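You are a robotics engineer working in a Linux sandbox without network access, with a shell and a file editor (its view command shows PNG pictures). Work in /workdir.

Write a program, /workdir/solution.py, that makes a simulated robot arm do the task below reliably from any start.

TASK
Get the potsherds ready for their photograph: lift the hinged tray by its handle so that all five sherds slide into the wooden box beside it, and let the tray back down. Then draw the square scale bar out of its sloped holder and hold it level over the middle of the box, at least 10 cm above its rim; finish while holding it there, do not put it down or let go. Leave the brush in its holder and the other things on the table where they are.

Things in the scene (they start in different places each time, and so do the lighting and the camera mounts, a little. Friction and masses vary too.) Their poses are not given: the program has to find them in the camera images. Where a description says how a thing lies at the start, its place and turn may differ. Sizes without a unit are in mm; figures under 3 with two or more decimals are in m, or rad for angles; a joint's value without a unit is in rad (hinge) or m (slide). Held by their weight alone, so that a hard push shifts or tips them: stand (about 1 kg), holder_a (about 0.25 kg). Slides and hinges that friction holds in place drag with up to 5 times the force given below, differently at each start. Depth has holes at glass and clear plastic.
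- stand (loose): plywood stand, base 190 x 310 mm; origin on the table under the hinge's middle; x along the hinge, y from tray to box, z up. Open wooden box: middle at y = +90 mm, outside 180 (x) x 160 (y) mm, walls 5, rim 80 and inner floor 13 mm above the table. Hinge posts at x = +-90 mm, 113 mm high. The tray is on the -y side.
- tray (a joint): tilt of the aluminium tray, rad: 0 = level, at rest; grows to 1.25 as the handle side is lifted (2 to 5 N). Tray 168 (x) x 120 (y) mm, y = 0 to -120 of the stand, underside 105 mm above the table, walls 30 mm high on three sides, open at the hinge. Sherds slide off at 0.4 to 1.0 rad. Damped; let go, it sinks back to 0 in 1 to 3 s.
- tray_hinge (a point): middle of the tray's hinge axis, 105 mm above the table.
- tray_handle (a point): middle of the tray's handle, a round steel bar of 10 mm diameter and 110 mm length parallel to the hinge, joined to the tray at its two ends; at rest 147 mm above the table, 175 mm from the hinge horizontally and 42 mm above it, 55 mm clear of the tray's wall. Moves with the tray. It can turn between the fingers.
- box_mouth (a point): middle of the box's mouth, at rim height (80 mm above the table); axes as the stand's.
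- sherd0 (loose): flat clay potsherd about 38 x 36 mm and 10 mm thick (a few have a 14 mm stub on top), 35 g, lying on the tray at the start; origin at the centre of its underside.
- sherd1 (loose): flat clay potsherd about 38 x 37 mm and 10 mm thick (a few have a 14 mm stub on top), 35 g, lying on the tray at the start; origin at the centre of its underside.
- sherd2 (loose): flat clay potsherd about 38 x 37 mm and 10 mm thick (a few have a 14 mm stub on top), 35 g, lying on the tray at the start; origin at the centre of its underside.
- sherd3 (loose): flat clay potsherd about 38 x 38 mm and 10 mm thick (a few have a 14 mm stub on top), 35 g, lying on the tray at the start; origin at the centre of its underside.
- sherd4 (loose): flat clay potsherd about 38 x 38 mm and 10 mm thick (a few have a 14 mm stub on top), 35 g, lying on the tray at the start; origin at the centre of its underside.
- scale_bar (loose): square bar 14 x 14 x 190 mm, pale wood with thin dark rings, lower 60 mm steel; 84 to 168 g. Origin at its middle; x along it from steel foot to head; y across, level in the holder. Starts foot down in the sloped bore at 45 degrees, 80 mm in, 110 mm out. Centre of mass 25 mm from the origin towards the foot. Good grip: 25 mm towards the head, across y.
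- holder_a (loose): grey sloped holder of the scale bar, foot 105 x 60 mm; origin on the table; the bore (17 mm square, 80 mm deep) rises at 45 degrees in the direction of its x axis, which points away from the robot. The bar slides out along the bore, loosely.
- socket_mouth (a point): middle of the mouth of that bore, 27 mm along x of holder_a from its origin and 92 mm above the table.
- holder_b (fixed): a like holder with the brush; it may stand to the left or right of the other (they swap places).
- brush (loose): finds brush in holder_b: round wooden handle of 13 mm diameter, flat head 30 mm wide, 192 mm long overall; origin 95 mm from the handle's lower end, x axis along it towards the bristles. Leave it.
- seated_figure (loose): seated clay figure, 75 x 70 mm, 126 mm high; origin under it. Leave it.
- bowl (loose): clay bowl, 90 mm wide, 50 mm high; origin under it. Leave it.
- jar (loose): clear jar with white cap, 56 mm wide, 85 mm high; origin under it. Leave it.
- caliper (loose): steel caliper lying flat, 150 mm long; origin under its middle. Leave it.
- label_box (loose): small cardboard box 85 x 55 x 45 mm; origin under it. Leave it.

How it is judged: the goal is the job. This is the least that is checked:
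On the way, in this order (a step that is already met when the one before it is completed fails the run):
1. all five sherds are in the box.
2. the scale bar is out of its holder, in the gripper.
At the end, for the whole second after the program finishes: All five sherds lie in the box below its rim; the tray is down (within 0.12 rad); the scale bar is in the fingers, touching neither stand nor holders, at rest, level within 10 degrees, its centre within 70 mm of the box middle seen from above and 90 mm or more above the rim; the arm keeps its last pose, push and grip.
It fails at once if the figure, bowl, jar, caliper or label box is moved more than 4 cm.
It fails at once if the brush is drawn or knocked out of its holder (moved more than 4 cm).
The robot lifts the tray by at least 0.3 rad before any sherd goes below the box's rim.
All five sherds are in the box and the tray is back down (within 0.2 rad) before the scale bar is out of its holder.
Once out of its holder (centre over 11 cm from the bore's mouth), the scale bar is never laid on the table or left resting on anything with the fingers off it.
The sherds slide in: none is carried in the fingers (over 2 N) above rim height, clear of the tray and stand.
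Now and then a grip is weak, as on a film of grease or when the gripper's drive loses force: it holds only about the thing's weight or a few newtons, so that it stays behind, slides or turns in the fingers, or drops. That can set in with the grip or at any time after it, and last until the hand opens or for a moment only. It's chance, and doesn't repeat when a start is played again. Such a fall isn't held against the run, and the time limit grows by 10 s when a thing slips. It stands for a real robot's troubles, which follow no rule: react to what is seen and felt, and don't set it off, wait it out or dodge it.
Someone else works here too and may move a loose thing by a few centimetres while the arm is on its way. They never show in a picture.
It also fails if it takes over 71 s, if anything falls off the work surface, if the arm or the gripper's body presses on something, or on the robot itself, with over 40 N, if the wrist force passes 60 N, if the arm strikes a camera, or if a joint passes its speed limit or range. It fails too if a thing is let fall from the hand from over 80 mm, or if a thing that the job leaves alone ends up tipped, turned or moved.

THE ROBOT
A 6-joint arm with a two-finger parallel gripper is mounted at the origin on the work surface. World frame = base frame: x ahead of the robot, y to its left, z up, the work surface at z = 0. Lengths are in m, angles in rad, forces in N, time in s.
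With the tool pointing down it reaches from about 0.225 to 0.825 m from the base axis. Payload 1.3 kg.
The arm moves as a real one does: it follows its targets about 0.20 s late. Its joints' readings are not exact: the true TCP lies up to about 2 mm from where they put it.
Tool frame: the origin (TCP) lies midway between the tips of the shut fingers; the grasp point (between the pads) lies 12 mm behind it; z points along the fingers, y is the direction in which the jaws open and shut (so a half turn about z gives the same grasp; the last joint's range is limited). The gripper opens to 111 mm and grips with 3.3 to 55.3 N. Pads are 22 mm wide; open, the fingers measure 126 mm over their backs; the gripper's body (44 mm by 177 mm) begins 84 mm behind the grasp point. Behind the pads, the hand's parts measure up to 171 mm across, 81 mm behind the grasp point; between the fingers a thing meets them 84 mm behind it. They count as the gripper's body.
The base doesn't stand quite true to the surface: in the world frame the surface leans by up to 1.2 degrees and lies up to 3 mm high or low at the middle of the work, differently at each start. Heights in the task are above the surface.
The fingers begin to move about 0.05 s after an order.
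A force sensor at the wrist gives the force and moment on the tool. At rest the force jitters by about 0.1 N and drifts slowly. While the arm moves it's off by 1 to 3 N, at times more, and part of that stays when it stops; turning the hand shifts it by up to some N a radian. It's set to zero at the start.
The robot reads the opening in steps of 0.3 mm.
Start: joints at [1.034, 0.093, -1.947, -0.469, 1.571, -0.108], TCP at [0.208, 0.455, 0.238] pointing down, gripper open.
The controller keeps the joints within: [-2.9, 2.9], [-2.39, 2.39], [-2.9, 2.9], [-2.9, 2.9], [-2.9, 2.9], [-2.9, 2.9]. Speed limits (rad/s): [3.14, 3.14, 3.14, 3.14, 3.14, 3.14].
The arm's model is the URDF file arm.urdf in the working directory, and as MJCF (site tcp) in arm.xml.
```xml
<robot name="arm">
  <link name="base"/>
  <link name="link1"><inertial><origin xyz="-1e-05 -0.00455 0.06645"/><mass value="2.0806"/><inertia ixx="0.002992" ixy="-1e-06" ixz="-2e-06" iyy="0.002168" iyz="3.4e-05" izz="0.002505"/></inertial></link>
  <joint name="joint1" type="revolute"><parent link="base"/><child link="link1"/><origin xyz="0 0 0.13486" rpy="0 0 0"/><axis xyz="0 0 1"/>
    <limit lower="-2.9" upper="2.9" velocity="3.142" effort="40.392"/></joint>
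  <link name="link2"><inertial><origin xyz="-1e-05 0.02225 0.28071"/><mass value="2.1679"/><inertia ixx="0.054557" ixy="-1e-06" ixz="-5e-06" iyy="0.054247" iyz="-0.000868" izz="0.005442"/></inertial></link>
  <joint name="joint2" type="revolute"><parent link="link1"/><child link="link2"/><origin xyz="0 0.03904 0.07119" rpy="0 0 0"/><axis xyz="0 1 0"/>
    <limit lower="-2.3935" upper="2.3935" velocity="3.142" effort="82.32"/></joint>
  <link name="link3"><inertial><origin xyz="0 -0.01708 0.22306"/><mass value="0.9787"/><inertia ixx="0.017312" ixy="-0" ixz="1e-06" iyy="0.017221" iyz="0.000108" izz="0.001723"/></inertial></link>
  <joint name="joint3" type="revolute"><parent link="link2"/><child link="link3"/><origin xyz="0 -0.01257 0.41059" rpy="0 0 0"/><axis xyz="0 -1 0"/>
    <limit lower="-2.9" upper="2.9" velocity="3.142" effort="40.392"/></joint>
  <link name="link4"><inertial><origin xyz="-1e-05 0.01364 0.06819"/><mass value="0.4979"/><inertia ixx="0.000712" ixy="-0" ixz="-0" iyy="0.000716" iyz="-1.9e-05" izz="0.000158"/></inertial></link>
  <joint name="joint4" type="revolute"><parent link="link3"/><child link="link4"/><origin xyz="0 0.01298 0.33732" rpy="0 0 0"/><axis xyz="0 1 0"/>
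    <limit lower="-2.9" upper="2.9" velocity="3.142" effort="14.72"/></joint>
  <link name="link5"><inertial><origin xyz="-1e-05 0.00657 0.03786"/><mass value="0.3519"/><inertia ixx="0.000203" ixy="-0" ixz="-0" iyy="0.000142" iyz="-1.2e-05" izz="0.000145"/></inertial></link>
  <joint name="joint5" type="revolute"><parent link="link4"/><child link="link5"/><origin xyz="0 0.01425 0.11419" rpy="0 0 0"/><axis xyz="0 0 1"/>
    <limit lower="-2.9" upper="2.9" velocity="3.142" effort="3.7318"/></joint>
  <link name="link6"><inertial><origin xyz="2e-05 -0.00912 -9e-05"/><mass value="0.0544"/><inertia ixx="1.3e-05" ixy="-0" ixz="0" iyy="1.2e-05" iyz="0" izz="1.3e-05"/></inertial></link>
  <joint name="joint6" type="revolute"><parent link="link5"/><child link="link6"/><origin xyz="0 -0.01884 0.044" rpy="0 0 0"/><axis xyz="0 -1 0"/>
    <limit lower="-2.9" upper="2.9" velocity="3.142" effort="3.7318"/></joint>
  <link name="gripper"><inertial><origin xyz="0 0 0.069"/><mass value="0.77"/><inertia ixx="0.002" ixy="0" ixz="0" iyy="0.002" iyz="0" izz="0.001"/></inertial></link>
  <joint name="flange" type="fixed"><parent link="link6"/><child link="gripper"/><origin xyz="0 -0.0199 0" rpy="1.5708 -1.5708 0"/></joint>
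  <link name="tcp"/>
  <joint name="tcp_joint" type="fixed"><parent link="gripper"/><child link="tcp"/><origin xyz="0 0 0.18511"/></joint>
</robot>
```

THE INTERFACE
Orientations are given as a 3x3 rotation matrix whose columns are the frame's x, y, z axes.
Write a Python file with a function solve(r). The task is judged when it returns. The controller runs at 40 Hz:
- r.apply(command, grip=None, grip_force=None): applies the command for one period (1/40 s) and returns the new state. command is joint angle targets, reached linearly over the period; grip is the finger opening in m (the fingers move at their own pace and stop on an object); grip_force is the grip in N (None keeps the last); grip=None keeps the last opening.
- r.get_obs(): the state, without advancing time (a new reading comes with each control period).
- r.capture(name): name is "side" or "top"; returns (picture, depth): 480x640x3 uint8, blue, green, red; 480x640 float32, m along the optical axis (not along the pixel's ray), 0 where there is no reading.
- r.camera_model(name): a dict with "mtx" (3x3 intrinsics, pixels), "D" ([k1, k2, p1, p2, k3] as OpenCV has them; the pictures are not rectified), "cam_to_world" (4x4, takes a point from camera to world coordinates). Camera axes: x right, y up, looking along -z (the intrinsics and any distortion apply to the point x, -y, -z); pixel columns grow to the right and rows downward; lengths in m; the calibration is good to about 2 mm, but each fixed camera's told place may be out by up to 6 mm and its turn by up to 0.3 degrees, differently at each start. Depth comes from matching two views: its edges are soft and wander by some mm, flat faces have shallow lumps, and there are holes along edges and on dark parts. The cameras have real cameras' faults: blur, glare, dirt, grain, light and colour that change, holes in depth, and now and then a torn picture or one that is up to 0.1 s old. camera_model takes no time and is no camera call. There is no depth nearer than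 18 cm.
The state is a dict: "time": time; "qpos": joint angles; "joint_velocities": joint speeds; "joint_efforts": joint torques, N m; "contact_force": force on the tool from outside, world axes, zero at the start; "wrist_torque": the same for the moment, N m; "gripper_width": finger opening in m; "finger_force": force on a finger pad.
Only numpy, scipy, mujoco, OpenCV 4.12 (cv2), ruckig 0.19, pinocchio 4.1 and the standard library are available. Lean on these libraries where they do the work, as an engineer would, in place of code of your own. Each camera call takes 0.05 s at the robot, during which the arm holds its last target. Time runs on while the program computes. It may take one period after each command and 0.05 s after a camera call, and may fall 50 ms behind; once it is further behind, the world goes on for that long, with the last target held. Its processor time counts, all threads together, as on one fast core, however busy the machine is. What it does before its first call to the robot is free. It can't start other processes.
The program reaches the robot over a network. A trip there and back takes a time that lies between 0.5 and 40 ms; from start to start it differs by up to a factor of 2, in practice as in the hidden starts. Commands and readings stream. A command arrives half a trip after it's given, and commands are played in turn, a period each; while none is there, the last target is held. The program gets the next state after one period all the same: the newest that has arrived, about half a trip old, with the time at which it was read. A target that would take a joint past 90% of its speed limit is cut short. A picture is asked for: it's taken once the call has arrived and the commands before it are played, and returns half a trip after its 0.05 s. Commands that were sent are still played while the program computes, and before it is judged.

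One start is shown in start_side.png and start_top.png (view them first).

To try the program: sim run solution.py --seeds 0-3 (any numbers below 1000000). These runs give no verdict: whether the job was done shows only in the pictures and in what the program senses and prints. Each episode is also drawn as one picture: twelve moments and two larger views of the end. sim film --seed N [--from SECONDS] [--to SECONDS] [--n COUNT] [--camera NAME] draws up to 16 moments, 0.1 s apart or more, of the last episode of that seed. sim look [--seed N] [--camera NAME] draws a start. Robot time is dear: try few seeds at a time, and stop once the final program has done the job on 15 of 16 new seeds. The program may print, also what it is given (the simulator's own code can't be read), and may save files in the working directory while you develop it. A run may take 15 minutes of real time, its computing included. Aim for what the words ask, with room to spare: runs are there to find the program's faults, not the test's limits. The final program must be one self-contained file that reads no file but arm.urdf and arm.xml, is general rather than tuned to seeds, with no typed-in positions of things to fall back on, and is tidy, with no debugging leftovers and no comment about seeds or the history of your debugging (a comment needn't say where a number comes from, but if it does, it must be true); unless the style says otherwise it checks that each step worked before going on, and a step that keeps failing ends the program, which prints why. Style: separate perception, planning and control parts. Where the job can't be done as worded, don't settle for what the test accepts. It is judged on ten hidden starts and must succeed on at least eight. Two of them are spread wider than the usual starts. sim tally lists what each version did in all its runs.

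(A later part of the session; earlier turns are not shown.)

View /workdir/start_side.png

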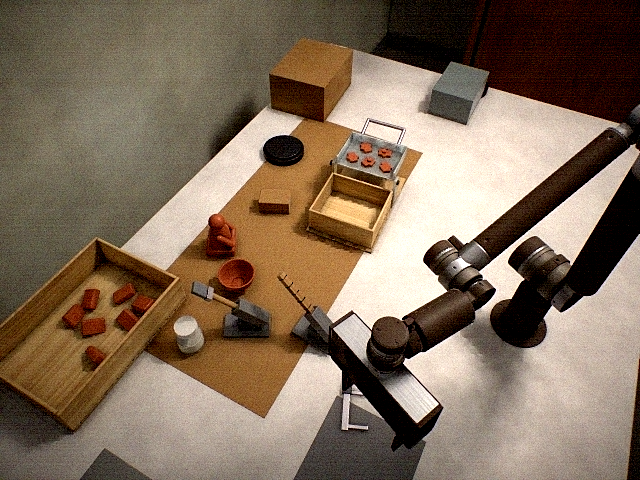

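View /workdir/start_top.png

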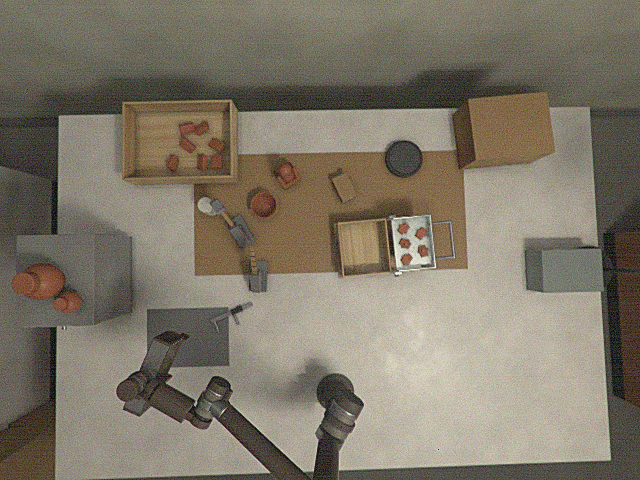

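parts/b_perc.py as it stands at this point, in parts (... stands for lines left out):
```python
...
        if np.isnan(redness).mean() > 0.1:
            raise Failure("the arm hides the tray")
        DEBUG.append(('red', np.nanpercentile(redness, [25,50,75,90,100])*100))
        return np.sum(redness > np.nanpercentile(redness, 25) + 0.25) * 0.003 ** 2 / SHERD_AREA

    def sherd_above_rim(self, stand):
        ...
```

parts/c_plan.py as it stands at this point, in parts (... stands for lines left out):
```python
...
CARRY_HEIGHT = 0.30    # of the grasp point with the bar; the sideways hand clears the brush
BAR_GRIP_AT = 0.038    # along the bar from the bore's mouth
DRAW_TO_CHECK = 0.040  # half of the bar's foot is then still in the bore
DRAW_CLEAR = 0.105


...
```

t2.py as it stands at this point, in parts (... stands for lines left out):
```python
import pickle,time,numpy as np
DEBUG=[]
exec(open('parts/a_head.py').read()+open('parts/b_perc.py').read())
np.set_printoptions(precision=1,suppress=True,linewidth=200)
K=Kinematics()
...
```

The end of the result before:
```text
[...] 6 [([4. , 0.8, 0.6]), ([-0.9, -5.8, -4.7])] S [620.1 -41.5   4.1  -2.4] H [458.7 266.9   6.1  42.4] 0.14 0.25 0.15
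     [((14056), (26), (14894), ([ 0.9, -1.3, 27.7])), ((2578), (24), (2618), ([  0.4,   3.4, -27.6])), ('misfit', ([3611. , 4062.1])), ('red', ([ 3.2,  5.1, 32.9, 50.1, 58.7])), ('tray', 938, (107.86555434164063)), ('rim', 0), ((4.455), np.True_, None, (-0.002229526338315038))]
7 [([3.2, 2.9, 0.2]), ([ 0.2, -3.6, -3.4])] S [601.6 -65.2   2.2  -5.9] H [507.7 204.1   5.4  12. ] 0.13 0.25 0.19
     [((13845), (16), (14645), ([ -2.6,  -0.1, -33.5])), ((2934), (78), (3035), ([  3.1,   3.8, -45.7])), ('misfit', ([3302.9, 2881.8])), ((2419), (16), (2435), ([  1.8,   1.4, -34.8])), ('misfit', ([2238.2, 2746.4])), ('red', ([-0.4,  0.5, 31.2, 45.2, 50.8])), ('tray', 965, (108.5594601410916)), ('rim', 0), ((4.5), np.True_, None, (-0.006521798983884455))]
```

```bash
cd /workdir; sed -i 's/np.nanpercentile(redness, 25) + 0.25/np.nanpercentile(redness, 25) + 0.2/' parts/b_perc.py
sed -i 's/^DRAW_CLEAR = 0.105/DRAW_CLEAR = 0.105\nSIDEWAYS = turn("x", np.pi \/ 2)  # the hand at roll pi\/2 and yaw 0/' parts/c_plan.py
cat > parts/dev_tail.py <<'E'

import pickle, os
class _D(list):
    def append(s, x):
        print('      .', str(x).replace('np.int64','').replace('np.float64','').replace('array',''))
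DEBUG=_D()
np.set_printoptions(precision=1,suppress=True,linewidth=200)
FAULT=None
class Wrap:
    def __init__(s,r): s.r=r; s.log=[]; s.caps=[]; s.job=None
    def __getattr__(s,k): return getattr(s.r,k)
    def apply(s,q,grip=None,grip_force=None):
        if FAULT: grip,grip_force=FAULT(s,grip,grip_force)
        o=s.r.apply(q,grip=grip,grip_force=grip_force); s.log.append((np.array(q),grip,grip_force,o)); return o
_look=Eyes.look; LOOKS=[]
def look(self,*a,**k):
    L=_look(self,*a,**k); t=self.robot.get_obs()['time']
    LOOKS.append(dict(t=t,hand=L.hand,shift=[v.camera.shift.copy() for v in L.views],depth=[v.depth for v in L.views],pic=[v.pictures[0] for v in L.views]))
    print('   look %.1f'%t,*[v.camera.shift*1e3 for v in L.views]); return L
Eyes.look=look
_solve=solve
def solve(r):
    w=Wrap(r)
    try: _solve(w)
    finally:
        tag='%.4f'%r.camera_model('top')['cam_to_world'][0,3]
        print('tag',tag)
        for L in LOOKS: L['depth']=[(d*1e4).clip(0,65000).astype(np.uint16) for d in L['depth']]
        pickle.dump(dict(log=w.log,looks=LOOKS[:1]+LOOKS[1:][-18:],m={n:r.camera_model(n) for n in('top','side')}),open(f'data/r{tag}.pkl','wb'))
E
cat > build.sh <<'E'
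cat parts/[a-e]_*.py | grep -v 'DEBUG' > solution.py
cat parts/[a-e]_*.py parts/dev_tail.py > dev.py
E
sh build.sh; sim run dev.py --seeds 0-1
```

```text
seed 0: ran (32.53 s, 2.14 s of it while the program computed)
  peaks (forces smoothed over 0.04 s; joint_speed as a share of its limit): {'wrist_N': 6.28, 'joint_speed': 0.46}
  printed:
       look 1.0 [-6.6 -2.9 -2. ] [ 1.2 -0.6  3.5]
          . ((13190), (6), (14024), ([ 2.5, -0.7, 12.7]))
          . ((3165), (38), (3211), ([ 1.6,  1.9, 24.5]))
          . ('misfit', ([2432.7, 2970.5]))
       look 4.9 [-2.8 -2.5 -1.5] [0.6 1.2 6.5]
          . ((12995), (18), (13819), ([1.6, 1.1, 6.5]))
       look 6.9 [-3.  -2.3 -1.4] [ 2.2 -0.3  6.7]
          . ((12638), (10), (13468), ([-4.3,  4.5, -4.6]))
       look 18.0 [-1.8 -0.6 -1.6] [3.  2.4 6.4]
          . ((13130), (10), (13871), ([-3.4, -0.1,  3.4]))
          . ('tray', 916, (107.30583874545442))
          . ('red', ([1.1, 1.2, 1.4, 1.6, 2.4]))
          . ('rim', 0)
     17.7 s  the tray is empty and down
       look 22.2 [-4.  -2.5 -3.3] [ 2.5 -0.   4.3]
          . ((2334), (39), (2380), ([ 1.8,  0.8, 33.7]))
       look 24.1 [-5.2 -1.6 -3. ] [ 3.3 -0.   4.3]
          . ((2310), (32), (2346), ([  0.3,  -0.2, -32. ]))
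       look 26.2 [-5.2 -0.5 -2.1] [ 2.2 -0.3  5.3]
          . ('drawn', None)
       look 30.8 [-4.4 -1.6 -0.5] [ 2.  -2.7  7.8]
          . ((8533), (17), (8879), ([-2. ,  1.7, -4. ]))
          . ('bar', (787), (0), ([-4.8, -0.3, -2.2, 44. , -1.4]))
          . ('final', ([ -1.2,   6.3, 220.4]), (3.0321223380791498), ([-18.2,   1.6,  15.4]), True)
     31.2 s  holding the scale bar level over the box
    tag 0.4590
seed 1: ran (30.16 s, 2.2 s of it while the program computed)
  peaks (forces smoothed over 0.04 s; joint_speed as a share of its limit): {'wrist_N': 7.41, 'joint_speed': 0.45}
  printed:
       look 0.9 [ 4.2 -7.7  0.1] [-0.3  0.6  2.7]
          . ((12883), (52), (14157), ([ -4.2,   2. , -23.5]))
          . ((2278), (52), (2373), ([ -4. ,   1. , -50.1]))
          . ('misfit', ([3761.6, 3357.8]))
          . ((2616), (11), (2627), ([-2.1, -0.7, 13.9]))
          . ('misfit', ([1618.8, 2239.9]))
       look 4.4 [ 2.8 -9.2  3.2] [1.5 1.7 2.2]
          . ((12784), (18), (14008), ([-4.7, -0.1, -4.5]))
       look 6.4 [  3.9 -11.1   3.1] [2.4 0.8 1.6]
          . ((12642), (20), (13847), ([-3.9, -1.5,  0.6]))
       look 17.2 [ 3.1 -9.5  3.4] [2.2 1.2 2.3]
          . ((12888), (13), (14149), ([-3.6, -1.2,  3.5]))
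          . ('tray', 1051, (106.99678570212532))
          . ('red', ([-5. , -4.7, -4.5, -4.3, -1.8]))
          . ('rim', 0)
     16.9 s  the tray is empty and down
       look 20.9 [ 5.  -9.6  0.1] [0.5 1.  2.3]
          . ((2163), (0), (2166), ([ 1.5, -0.2,  1.3]))
       look 22.7 [ 4.8 -8.3  0.9] [0.8 2.  2.1]
          . ((1680), (0), (1682), ([ 0.1,  1.3, -2.2]))
       look 24.8 [ 4.2 -8.6  0.9] [0.  2.9 1.8]
          . ('drawn', (0.03752915850554665))
       look 28.4 [ 4.  -6.9  1.8] [ 0.8 -0.1  3.8]
          . ((8143), (24), (8708), ([-0.2, -0.6,  2.8]))
          . ('bar', (820), (0), ([-7.4, -1.4, -2.3,  3.9, -6. ]))
          . ('final', ([ -0.5,   1.8, 222.2]), (0.09222346113679422), ([-17.8,   2.1,  16.2]), True)
     28.9 s  holding the scale bar level over the box
    tag 0.4621
seed 0 drawn, picture: /workdir/pics/film_14_0.png
seed 1 drawn, picture: /workdir/pics/film_14_1.png
2 run
```

View /workdir/pics/film_14_0.png

```bash
cd /workdir; cat > lg.py <<'E'
import pickle,sys,numpy as np
exec(open('parts/a_head.py').read())
np.set_printoptions(precision=1,suppress=True,linewidth=200)
K=Kinematics(); d=pickle.load(open(f'data/r{sys.argv[1]}.pkl','rb')); a,b,n=float(sys.argv[2]),float(sys.argv[3]),int(sys.argv[4])
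for q,g,gf,o in [l for l in d['log'] if a<=l[3]['time']<=b][::n]:
    p=K.pose(o['qpos']); print('%.2f'%o['time'],p[:3]*1e3,'roll %.2f'%p[3],(K.pose(q)-p)[:3]*1e3,'F',o['contact_force'],'M',o['wrist_torque']*100,g,gf,'w %.1f ff %.1f'%(o['gripper_width']*1e3,o['finger_force']))
E
cat > lk.py <<'E'
import pickle,sys,numpy as np,cv2
d=pickle.load(open(f'data/r{sys.argv[1]}.pkl','rb')); rows=[]
for i in map(int,sys.argv[2:]):
    L=d['looks'][i]; print(L['t'])
    dm=lambda D,a,b:cv2.applyColorMap(np.clip((b-D*1e-4)/(b-a)*255,0,255).astype(np.uint8),cv2.COLORMAP_TURBO)*(D>0)[...,None].astype(np.uint8)
    z=lambda im:cv2.resize(im[110:350,140:500],None,fx=2,fy=2)
    rows.append(np.hstack([z(L['pic'][0]),z(dm(L['depth'][0],.85,1.3)),L['pic'][1][:,100:540]]))
cv2.imwrite('t.png',np.vstack(rows))
E
python lg.py 0.4590 6 16.5 6; python lg.py 0.4590 24 32 5; python lk.py 0.4590 3 5 6 7
```

View /workdir/t.png

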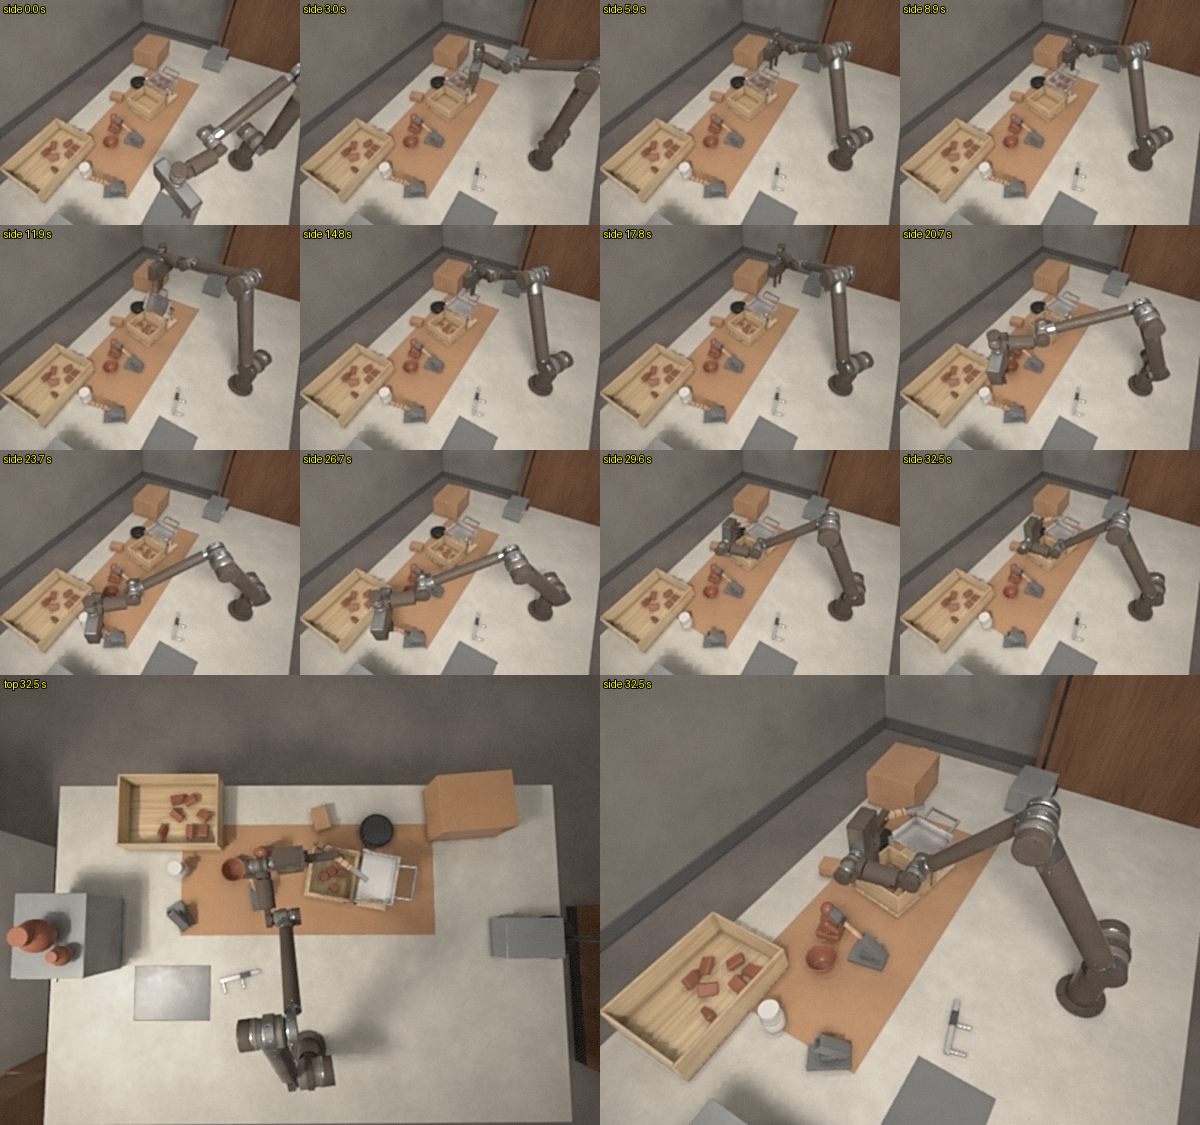

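```text
6.02 [ 582.4 -351.4  167.7] roll -0.00 [  1.1   1.6 -13.4] F [ 0.2 -0.5 -0.4] M [-3.7  1.5 -0.5] 0.044 None w 43.9 ff 0.0
6.17 [ 583.1 -350.5  157.3] roll -0.00 [  0.5   0.8 -13. ] F [ 0.1 -0.7 -0.2] M [-3.8  0.6 -0.5] 0.044 None w 43.9 ff 0.0
6.32 [ 583.4 -349.8  147.2] roll -0.00 [ 0.4  0.2 -7.2] F [-0.  -0.8 -0.4] M [-3.3  0.5 -0.2] 0.044 None w 43.9 ff 0.0
6.47 [ 583.6 -349.6  141.6] roll -0.00 [ 0.2 -0.1 -1.7] F [ 0.1 -0.6 -0.6] M [-3.4  1.  -0.8] 0.044 None w 43.9 ff 0.0
7.22 [ 583.9 -349.6  140. ] roll 0.00 [-0. -0. -0.] F [ 0.2 -0.5 -0.5] M [-3.6  1.1 -0.9] 0.0 8.0 w 43.9 ff 0.0
7.37 [ 583.8 -349.6  140. ] roll 0.00 [-0. -0. -0.] F [ 0.2 -0.4 -0.6] M [-3.8  0.5 -0.6] 0.0 8.0 w 30.5 ff 0.0
7.52 [ 583.7 -350.   140. ] roll 0.00 [ 0.2  0.4 -0. ] F [ 0.6 -0.5 -0.6] M [-3.5 -0.3 -1.9] 0.0 8.0 w 9.6 ff 8.0
7.67 [ 583.6 -350.   140. ] roll 0.00 [ 0.2  0.4 -0. ] F [ 0.9 -0.7 -1. ] M [-9.8 -8.8 -0.3] 0.0 20.0 w 9.3 ff 20.0
7.82 [ 583.6 -350.   140. ] roll 0.00 [ 0.2  0.4 -0. ] F [ 0.8 -0.7 -0.8] M [-9.9 -7.3 -0.6] 0.0 20.0 w 9.3 ff 20.0
7.97 [ 583.6 -350.   140. ] roll 0.00 [0.2 0.5 0.2] F [ 0.8 -0.8 -0.8] M [-10.   -6.8  -1.6] 0.0 20.0 w 9.3 ff 20.0
8.12 [ 583.7 -350.   140. ] roll 0.00 [0.3 0.9 2. ] F [ 0.8 -0.7 -0.7] M [-10.3  -7.3  -1.6] 0.0 20.0 w 9.3 ff 20.0
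8.27 [ 583.6 -350.   140. ] roll 0.00 [0.5 1.7 5.5] F [ 1.6 -1.2 -0.9] M [-20.3 -21.   -3.4] 0.0 20.0 w 9.3 ff 20.0
8.42 [ 582.6 -349.7  140. ] roll 0.01 [ 1.8  2.8 10.8] F [ 2.5 -2.3  1.3] M [-35.1 -42.5  -7.3] 0.0 20.0 w 9.3 ff 20.0
8.57 [ 579.1 -348.2  140.2] roll 0.00 [ 5.8  3.4 17.4] F [ 1.5 -1.3 -4.2] M [-25.8 -29.2 -17.5] 0.0 20.0 w 9.3 ff 20.1
8.72 [ 579.7 -346.5  147.9] roll 0.00 [ 5.8  4.5 17.8] F [ 0.5 -0.4 -4.5] M [-18.  -10.1 -17.7] 0.0 20.0 w 9.3 ff 20.1
8.87 [ 583.2 -343.   160.2] roll 0.00 [ 3.1  4.8 14.6] F [-0.3 -0.7 -5.2] M [-25.6   4.1  -8.4] 0.0 20.0 w 9.3 ff 20.0
9.02 [ 584.9 -339.3  170.7] roll 0.00 [ 2.3  5.9 14.1] F [-0.3 -0.9 -4.6] M [-21.4  10.   -6.9] 0.0 20.0 w 9.3 ff 20.0
9.17 [ 586.3 -334.7  181.2] roll 0.00 [ 2.1  7.3 14.1] F [-0.  -0.7 -5.1] M [-22.7  11.1  -5.2] 0.0 20.0 w 9.3 ff 20.0
9.32 [ 587.6 -329.2  191.9] roll 0.00 [ 2.3  8.9 14.2] F [-0.2 -0.7 -5.3] M [-21.6  12.4  -4.8] 0.0 20.0 w 9.3 ff 20.0
9.47 [ 588.9 -322.8  202.6] roll 0.00 [ 2.5 10.7 14. ] F [-0.1 -1.3 -5.1] M [-25.8  12.4  -3.9] 0.0 20.0 w 9.3 ff 20.0
9.62 [ 590.7 -315.1  213.8] roll 0.00 [ 2.5 12.1 13. ] F [ 0.3 -1.2 -4.7] M [-29.7  14.6  -3.5] 0.0 20.0 w 9.3 ff 20.0
9.77 [ 592.9 -306.   224.8] roll -0.00 [ 2.2 12.9 11.4] F [-0.6 -0.9 -3.8] M [-15.3  14.7  -1.9] 0.0 20.0 w 9.3 ff 20.0
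9.92 [ 595.  -296.3  234.7] roll -0.00 [ 2.2 13.6 10. ] F [-0.5 -1.3 -3.3] M [-22.4  16.   -0.9] 0.0 20.0 w 9.3 ff 20.0
10.07 [ 596.8 -286.8  243.1] roll 0.00 [ 2.5 14.7  9. ] F [ 0.6 -2.1 -4. ] M [-54.3   0.8  -1.1] 0.0 20.0 w 9.3 ff 20.0
10.22 [ 598.8 -276.3  251.2] roll 0.00 [ 2.6 14.8  7.2] F [-0.5 -2.1 -2.8] M [-44.    8.4  -0. ] 0.0 20.0 w 9.3 ff 20.0
10.37 [ 600.6 -266.5  257.8] roll 0.00 [ 2.7 15.   5.8] F [-0.2 -3.5 -1.7] M [-70.2  11.6   0.2] 0.0 20.0 w 9.3 ff 20.0
10.52 [ 602.5 -256.5  263.6] roll 0.00 [ 2.6 14.4  4. ] F [-0.4 -3.9 -1.1] M [-78.1  18.2  -0.6] 0.0 20.0 w 9.3 ff 20.0
10.67 [ 604.5 -246.9  268.3] roll 0.00 [ 2.3 13.1  2.4] F [-0.4 -4.2  0.6] M [-82.9  27.5  -0.7] 0.0 20.0 w 9.3 ff 20.0
10.82 [ 606.4 -237.9  272. ] roll 0.00 [ 1.7 11.2  1.1] F [-1.4 -4.6  1.8] M [-85.6  34.   -0.2] 0.0 20.0 w 9.3 ff 20.0
10.97 [ 607.8 -230.4  274.8] roll 0.00 [1.3 9.4 0.1] F [-1.5 -4.3  2.8] M [-91.7  44.4  -1.4] 0.0 20.0 w 9.3 ff 20.0
11.12 [ 609.  -224.1  277. ] roll 0.00 [ 0.6  7.  -0.3] F [-2.4 -4.7  3.9] M [-94.4  49.9  -0.7] 0.0 20.0 w 9.3 ff 20.0
11.27 [ 610.  -218.8  278.2] roll -0.00 [-0.2  4.  -0. ] F [-2.1 -3.9  5.4] M [-87.4  47.9  -0.6] 0.0 20.0 w 9.3 ff 20.0
11.42 [ 610.7 -215.3  279. ] roll -0.00 [-1.   0.8  0.3] F [-0.3 -4.4  4. ] M [-91.5  13.2  -1.3] 0.0 20.0 w 9.3 ff 20.0
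11.57 [ 610.9 -213.5  279.4] roll -0.00 [-1.1 -1.1  0.7] F [ 1.5 -4.   3.4] M [-90.4 -20.5  -1.9] 0.0 20.0 w 9.3 ff 20.0
11.72 [ 611.  -213.   279.5] roll -0.01 [-0.9 -1.8  1.2] F [ 2.7 -4.   2.7] M [-85.9 -45.1  -1.3] 0.0 20.0 w 9.3 ff 20.0
11.87 [ 610.8 -212.8  279.6] roll -0.00 [-0.3 -2.2  1.6] F [ 2.8 -3.5  2. ] M [-75.5 -47.1  -1.4] 0.0 20.0 w 9.3 ff 20.0
12.02 [ 610.6 -212.7  279.6] roll -0.00 [ 0.3 -2.4  1.9] F [ 3.  -2.8  0.6] M [-64.2 -46.5  -1.6] 0.0 20.0 w 9.3 ff 20.0
12.17 [ 610.6 -212.7  279.6] roll -0.00 [ 0.6 -2.5  1.9] F [ 2.8 -2.3 -0.7] M [-53.4 -43.6  -1.9] 0.0 20.0 w 9.3 ff 20.0
12.32 [ 610.5 -212.7  279.6] roll -0.00 [ 0.4 -3.4  1.7] F [ 2.5 -1.7 -2. ] M [-44.4 -39.3  -2.6] 0.0 20.0 w 9.3 ff 20.0
12.47 [ 610.5 -212.8  279.6] roll -0.00 [-0.2 -6.9  0.9] F [ 2.  -1.2 -2.9] M [-37.6 -33.   -5.1] 0.0 20.0 w 9.3 ff 20.0
12.62 [ 610.5 -213.1  279.6] roll -0.00 [ -1.2 -12.7  -0.9] F [ 2.1 -1.  -4. ] M [-32.7 -35.4  -8.7] 0.0 20.0 w 9.3 ff 20.0
12.77 [ 610.1 -215.2  279.1] roll -0.01 [ -2.3 -18.8  -3.4] F [-0.1  0.6 -5.4] M [ -2.7   3.5 -11.5] 0.0 20.0 w 9.3 ff 20.0
12.92 [ 609.  -225.4  276.7] roll -0.01 [ -3.2 -18.7  -5.5] F [ 0.2  1.2 -4.6] M [35.1  0.  -2.4] 0.0 20.0 w 9.3 ff 20.0
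13.07 [ 607.8 -237.3  273.9] roll -0.01 [ -4.4 -18.4  -8.4] F [ 0.7  2.9 -2.2] M [63.9 -1.1  0.6] 0.0 20.0 w 9.3 ff 20.0
13.22 [ 605.7 -251.2  269.6] roll -0.01 [ -4.7 -17.2 -11.2] F [ 0.1  1.9 -1.8] M [63.8  0.6  1.4] 0.0 20.0 w 9.3 ff 20.0
13.37 [ 603.8 -265.2  263.8] roll -0.00 [ -5.4 -16.2 -14.2] F [ 0.2  2.3 -2.6] M [66.   3.   4.6] 0.0 20.0 w 9.3 ff 20.0
13.52 [ 601.8 -279.2  256.7] roll -0.00 [ -5.9 -14.9 -17.4] F [ 0.8  1.9 -0.3] M [ 50.7 -16.8   7.1] 0.0 20.0 w 9.3 ff 20.0
13.67 [ 598.7 -292.8  246.7] roll 0.00 [ -5.1 -13.1 -19. ] F [2.2 0.  1.4] M [ 25.5 -38.    6.7] 0.0 20.0 w 9.3 ff 20.0
13.82 [ 595.  -305.9  234.6] roll 0.00 [ -3.5 -10.7 -19.3] F [ 1.8 -2.   2.3] M [ -3.  -39.7   4. ] 0.0 20.0 w 9.3 ff 20.0
13.97 [ 591.5 -317.6  221.1] roll 0.01 [ -1.7  -8.3 -18.6] F [ 1.5 -2.1  3.3] M [-15.8 -38.5   1.4] 0.0 20.0 w 9.3 ff 20.0
14.12 [ 587.6 -328.2  206.2] roll 0.00 [  0.7  -5.2 -16.2] F [ 2.1 -1.7  1.7] M [ -2.7 -38.6  -1.2] 0.0 20.0 w 9.3 ff 20.0
14.27 [ 585.8 -335.8  193.4] roll 0.01 [  1.4  -3.4 -15.1] F [ 0.7 -2.5  1.4] M [-16.1 -18.5  -0.9] 0.0 20.0 w 9.3 ff 20.0
14.42 [ 584.6 -341.7  181.7] roll 0.01 [  1.7  -1.8 -13.7] F [-0.1 -3.4  1.9] M [-38.4   4.5  -0.5] 0.0 20.0 w 9.3 ff 20.0
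14.57 [ 584.  -346.1  171.2] roll 0.01 [  1.6  -0.8 -11.5] F [-1.1 -4.9  1.9] M [-62.   19.7  -1.4] 0.0 20.0 w 9.3 ff 20.0
14.72 [ 585.  -346.9  162.2] roll 0.00 [ 0.1 -2.4 -8.4] F [-0.5 -4.1  1.3] M [-50.7   8.   -2.2] 0.0 20.0 w 9.3 ff 20.0
14.87 [ 584.7 -348.7  155.3] roll 0.00 [ 0.1 -1.9 -5. ] F [-0.8 -4.2  0.7] M [-51.9  11.2  -3.9] 0.0 20.0 w 9.3 ff 20.0
15.02 [ 584.5 -349.9  150.9] roll 0.00 [ 0.2 -1.3 -1.5] F [-1.1 -4.   0.5] M [-48.5  15.5  -4.4] 0.0 20.0 w 9.3 ff 20.0
15.17 [ 584.5 -350.3  149.2] roll -0.00 [ 0.1 -0.9  0.2] F [-1.2 -3.4  0.7] M [-38.2  18.8  -4.1] 0.0 20.0 w 9.3 ff 20.0
15.32 [ 585.1 -349.   148.4] roll -0.00 [-0.5 -2.2  1. ] F [-0.5 -1.4 -1. ] M [-14.5  10.2   0.4] 0.044 20.0 w 12.8 ff 0.3
15.47 [ 587.9 -344.7  148.3] roll -0.01 [-3.3 -6.6  1.1] F [ 0.2 -0.8 -0.5] M [-5.4  1.  -0.8] 0.044 20.0 w 34.5 ff 0.0
15.62 [ 587.9 -344.5  148.3] roll -0.00 [-3.3 -6.8  1.1] F [ 1.1 -0.6 -0.1] M [-3.5  1.5 -0.7] 0.044 20.0 w 43.5 ff 0.0
15.77 [ 584.6 -349.9  148.3] roll 0.00 [ 0.  -1.3  3.4] F [ 0.4 -0.6 -0.5] M [-4.   0.6 -0.5] 0.044 20.0 w 43.9 ff 0.0
15.92 [ 583.6 -351.3  148.2] roll 0.00 [ 1.1  0.  15.5] F [ 0.5 -0.6 -0.6] M [-4.6 -1.3 -0.2] 0.044 20.0 w 43.9 ff 0.0
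16.07 [ 581.8 -349.7  151.3] roll 0.00 [ 2.9 -1.5 30.3] F [ 0.6 -0.8 -1.8] M [-3.4  1.4 -0.2] 0.044 20.0 w 43.9 ff 0.0
16.22 [ 584.5 -350.9  173.5] roll -0.00 [ 0.1 -0.3 25.8] F [ 0.4 -0.9 -0.6] M [-4.3  0.6  0.2] 0.044 20.0 w 43.9 ff 0.0
16.37 [ 585.9 -349.6  193. ] roll -0.01 [-1.2 -1.7 18.9] F [ 0.3 -1.3 -0.7] M [-3.9  1.3 -0.4] 0.044 20.0 w 43.9 ff 0.0
24.26 [521.8 494.2 126.4] roll 0.00 [-0.   0.  -0.1] F [ 0.2 -0.3 -0.7] M [-1.8  1.4  0.3] 0.0 8.0 w 43.9 ff 0.0
24.38 [521.8 494.2 126.3] roll 0.00 [-0.  0. -0.] F [ 0.1 -0.4 -0.7] M [-3.4  1.4 -0.7] 0.0 8.0 w 34.2 ff 0.0
24.51 [521.7 494.3 126.3] roll -0.00 [ 0.1 -0.2 -0.1] F [-0.1  0.1 -0.5] M [ 4.6  2.7 -0.8] 0.0 8.0 w 14.9 ff 0.1
24.63 [521.8 494.2 126.3] roll -0.00 [-0.  -0.  -0.1] F [ 0.1  0.  -0.6] M [-0.2  1.4 -0.4] 0.0 8.0 w 14.0 ff 8.0
24.76 [521.8 494.2 126.4] roll 0.00 [-0.  -0.  -0.1] F [-0.   0.1 -0.5] M [-0.1  1.3 -0.5] 0.0 50.0 w 13.7 ff 50.0
24.88 [521.8 494.2 126.4] roll 0.00 [-0.  -0.  -0.1] F [ 0.2  0.1 -0.4] M [-1.   1.6 -0.1] 0.0 50.0 w 13.7 ff 50.0
25.01 [521.8 494.2 126.4] roll 0.00 [0.2 0.1 0.2] F [-0.1  0.  -0.4] M [-1.4  1.9 -0.3] 0.0 50.0 w 13.7 ff 50.0
25.13 [521.8 494.2 126.3] roll 0.00 [4.3 2.5 5. ] F [ 0.1  0.1 -0.5] M [-1.1  1.7 -0.2] 0.0 50.0 w 13.7 ff 50.0
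25.26 [522.  494.4 126.1] roll -0.00 [13.1  7.7 15.8] F [-1.1 -1.1 -1. ] M [-15.1  21.5   0.3] 0.0 50.0 w 13.7 ff 50.0
25.38 [528.3 498.  132.3] roll -0.00 [15.   8.9 19.3] F [-1.  -0.3 -1.9] M [-3.  10.9 -0.6] 0.0 50.0 w 13.7 ff 50.0
25.51 [537.1 503.3 143. ] roll -0.00 [ 8.8  5.2 11.7] F [ 0.1 -0.4 -1.3] M [ 3.7  5.8 -1.1] 0.0 50.0 w 13.7 ff 50.0
25.63 [542.1 506.4 149. ] roll -0.00 [3.9 2.1 5.7] F [-0.1  0.  -1.6] M [ 7.5  3.1 -2.3] 0.0 50.0 w 13.7 ff 50.0
25.76 [544.4 507.8 152.2] roll -0.00 [1.6 0.7 2.5] F [-0.1  0.3 -1.2] M [ 7.2  3.6 -1.8] 0.0 50.0 w 13.7 ff 50.0
25.88 [545.1 508.2 153.4] roll -0.00 [0.9 0.3 1.3] F [-0.2  0.2 -1.7] M [ 7.3  4.5 -1.6] 0.0 50.0 w 13.7 ff 50.0
26.38 [545.8 508.6 154.5] roll -0.00 [0.8 0.2 0.9] F [-0.4  0.  -1.8] M [ 8.8  6.7 -2.6] 0.0 50.0 w 13.7 ff 50.0
26.51 [546.1 508.7 155.1] roll -0.00 [5.8 3.2 6.6] F [-0.5 -0.1 -1.8] M [ 4.9  8.5 -2.2] 0.0 50.0 w 13.7 ff 50.0
26.63 [549.4 510.8 158.6] roll 0.00 [13.8  7.9 16.2] F [-0.8  0.3 -2.3] M [ 4.5  8.  -1.9] 0.0 50.0 w 13.7 ff 50.0
26.76 [557.8 515.8 168.2] roll -0.00 [17.7 10.2 21.2] F [-0.6 -0.5 -2.5] M [ 7.8  6.9 -3.5] 0.0 50.0 w 13.7 ff 50.0
26.88 [569.2 522.5 181.6] roll -0.00 [14.1  8.1 17.2] F [-0.7  0.5 -1.8] M [10.8  6.4 -5.2] 0.0 50.0 w 13.7 ff 50.0
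27.01 [579.8 526.5 193.3] roll 0.00 [ 4.1  4.1 12.7] F [ 0.3 -0.4 -1.2] M [ 1.3 -5.4 -0.3] 0.0 50.0 w 13.7 ff 50.0
27.13 [583.9 527.9 201.1] roll 0.00 [-0.6  2.5 20.7] F [ 0.5 -0.2 -2. ] M [-0.1 -3.3 -0.4] 0.0 50.0 w 13.7 ff 50.0
27.26 [584.3 529.1 210.4] roll 0.00 [-1.4  1.  38.1] F [ 0.5 -0.1 -2.1] M [ 0.3 -3.  -0.4] 0.0 50.0 w 13.7 ff 50.0
27.38 [583.4 529.3 223.4] roll 0.00 [-0.7  0.1 52.8] F [ 0.  -0.2 -3.5] M [-0.8 -3.2  0.3] 0.0 50.0 w 13.7 ff 50.0
27.51 [584.5 529.6 250. ] roll 0.00 [ 1.4 -8.1 44.1] F [ 0.9  0.4 -0.7] M [ 1.1 -3.3 -0.1] 0.0 50.0 w 13.7 ff 50.0
27.63 [585.8 526.2 273.3] roll 0.02 [  3.6 -24.9  26.5] F [-0.2  0.6 -0.4] M [ 8.   0.2 -0.7] 0.0 50.0 w 13.7 ff 50.0
27.76 [589.5 512.7 287.1] roll 0.07 [  3.5 -43.8  13. ] F [ 0.7  1.6 -0.6] M [16.8 -5.9  0.6] 0.0 50.0 w 13.7 ff 50.0
27.88 [592.6 487.9 294. ] roll 0.15 [  3.9 -56.4   6.2] F [ 0.1  0.1 -1.5] M [15.1  7.5 -0.4] 0.0 50.0 w 13.7 ff 50.0
28.01 [596.6 454.4 294.6] roll 0.24 [  3.5 -60.3   5.7] F [ 0.6  0.3 -1.9] M [18.6 10.3 -0.5] 0.0 50.0 w 13.7 ff 50.0
28.13 [600.6 418.  295.6] roll 0.33 [  3.  -61.4   4.7] F [ 0.5  0.7 -1.7] M [21.8 13.3  0.2] 0.0 50.0 w 13.7 ff 50.0
28.26 [604.3 380.8 296. ] roll 0.42 [  2.8 -61.7   4.4] F [-1.1 -0.1 -1.9] M [27.  17.3 -0. ] 0.0 50.0 w 13.7 ff 50.0
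28.38 [608.  343.4 296.2] roll 0.51 [  2.7 -61.8   4.2] F [ 0.7 -0.  -1.4] M [33.  20.4  1. ] 0.0 50.0 w 13.7 ff 50.0
28.51 [611.7 305.9 296.4] roll 0.60 [  2.5 -61.8   4.1] F [-0.7 -1.  -1.7] M [38.9 21.9 -0.1] 0.0 50.0 w 13.7 ff 50.0
28.63 [615.4 268.4 296.5] roll 0.69 [  2.3 -61.8   4.1] F [ 0.1 -0.  -1.9] M [45.8 24.5  0.1] 0.0 50.0 w 13.7 ff 50.0
28.76 [619.1 230.8 296.5] roll 0.78 [  2.1 -61.8   4.1] F [-0.2 -0.2 -1.5] M [50.9 26.   0.5] 0.0 50.0 w 13.7 ff 50.0
28.88 [622.9 193.2 296.5] roll 0.87 [  1.9 -61.7   4.2] F [-1.1 -0.9 -1.7] M [56.5 26.3  0.9] 0.0 50.0 w 13.7 ff 50.0
29.01 [626.7 155.6 296.5] roll 0.96 [  1.7 -61.5   4.3] F [ 1.  -0.2 -1. ] M [62.3 25.9  2. ] 0.0 50.0 w 13.7 ff 50.0
29.13 [629.8 117.6 299.3] roll 1.05 [  2.1 -61.1   1.5] F [ 1.4 -0.2 -1.9] M [68.7 26.4  0.9] 0.0 50.0 w 13.7 ff 50.0
29.26 [633.5  79.8 303.9] roll 1.14 [  1.9 -60.7  -3. ] F [-0.3 -0.6 -1. ] M [67.7 23.9  0.5] 0.0 50.0 w 13.7 ff 50.0
29.38 [637.   42.  303.5] roll 1.23 [  2.  -60.1  -2.5] F [-0.  -0.6 -1.3] M [74.5 21.8  1.3] 0.0 50.0 w 13.7 ff 50.0
29.51 [640.7   4.4 303.6] roll 1.32 [  1.8 -53.1  -2.6] F [-0.3  0.6 -2.1] M [77.4 18.3  0.8] 0.0 50.0 w 13.7 ff 50.0
29.63 [644.2 -30.2 303.5] roll 1.41 [  1.9 -36.8  -2.4] F [-0.1 -0.3 -3. ] M [79.6 15.3  0.7] 0.0 50.0 w 13.7 ff 50.0
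29.76 [646.6 -59.5 302.6] roll 1.49 [  2.5 -13.6  -1.4] F [ 0.1  0.2 -1.1] M [78.8 11.1  1.5] 0.0 50.0 w 13.7 ff 50.0
29.88 [647.8 -72.9 299.5] roll 1.53 [ 1.6 -0.4  1.7] F [ 0.5 -0.4 -2.6] M [87.5  9.4  2.3] 0.0 50.0 w 13.7 ff 50.0
30.01 [648.4 -76.3 300.4] roll 1.56 [0.9 3.  0.8] F [ 0.5 -0.8 -1.8] M [79.3  9.2  1.5] 0.0 50.0 w 13.7 ff 50.0
30.13 [648.9 -74.3 300.6] roll 1.56 [0.4 1.  0.6] F [ 0.1 -0.6 -1.6] M [80.7  9.6  2.3] 0.0 50.0 w 13.7 ff 50.0
30.26 [649.4 -71.4 300.8] roll 1.57 [-0.  -1.9  0.4] F [ 0.4 -0.4 -1.9] M [81.4  9.8  1.9] 0.0 50.0 w 13.7 ff 50.0
30.38 [649.5 -70.7 300.9] roll 1.57 [-0.2 -2.6  0.3] F [ 0.6 -0.6 -2. ] M [80.7 10.   1.2] 0.0 50.0 w 13.7 ff 50.0
30.82 [649.6 -71.6 301.4] roll 1.57 [-0.3 -1.7 -0.2] F [ 0.4 -0.8 -1.5] M [80.1  9.5  0.4] 0.0 50.0 w 13.7 ff 50.0
31.21 [649.4 -73.4 301.4] roll 1.57 [-0.1  0.1 -0.2] F [ 0.3 -0.6 -1.6] M [81.   8.8  0.8] 0.0 50.0 w 13.7 ff 50.0
18.0333
24.0833
26.225
30.7667
```

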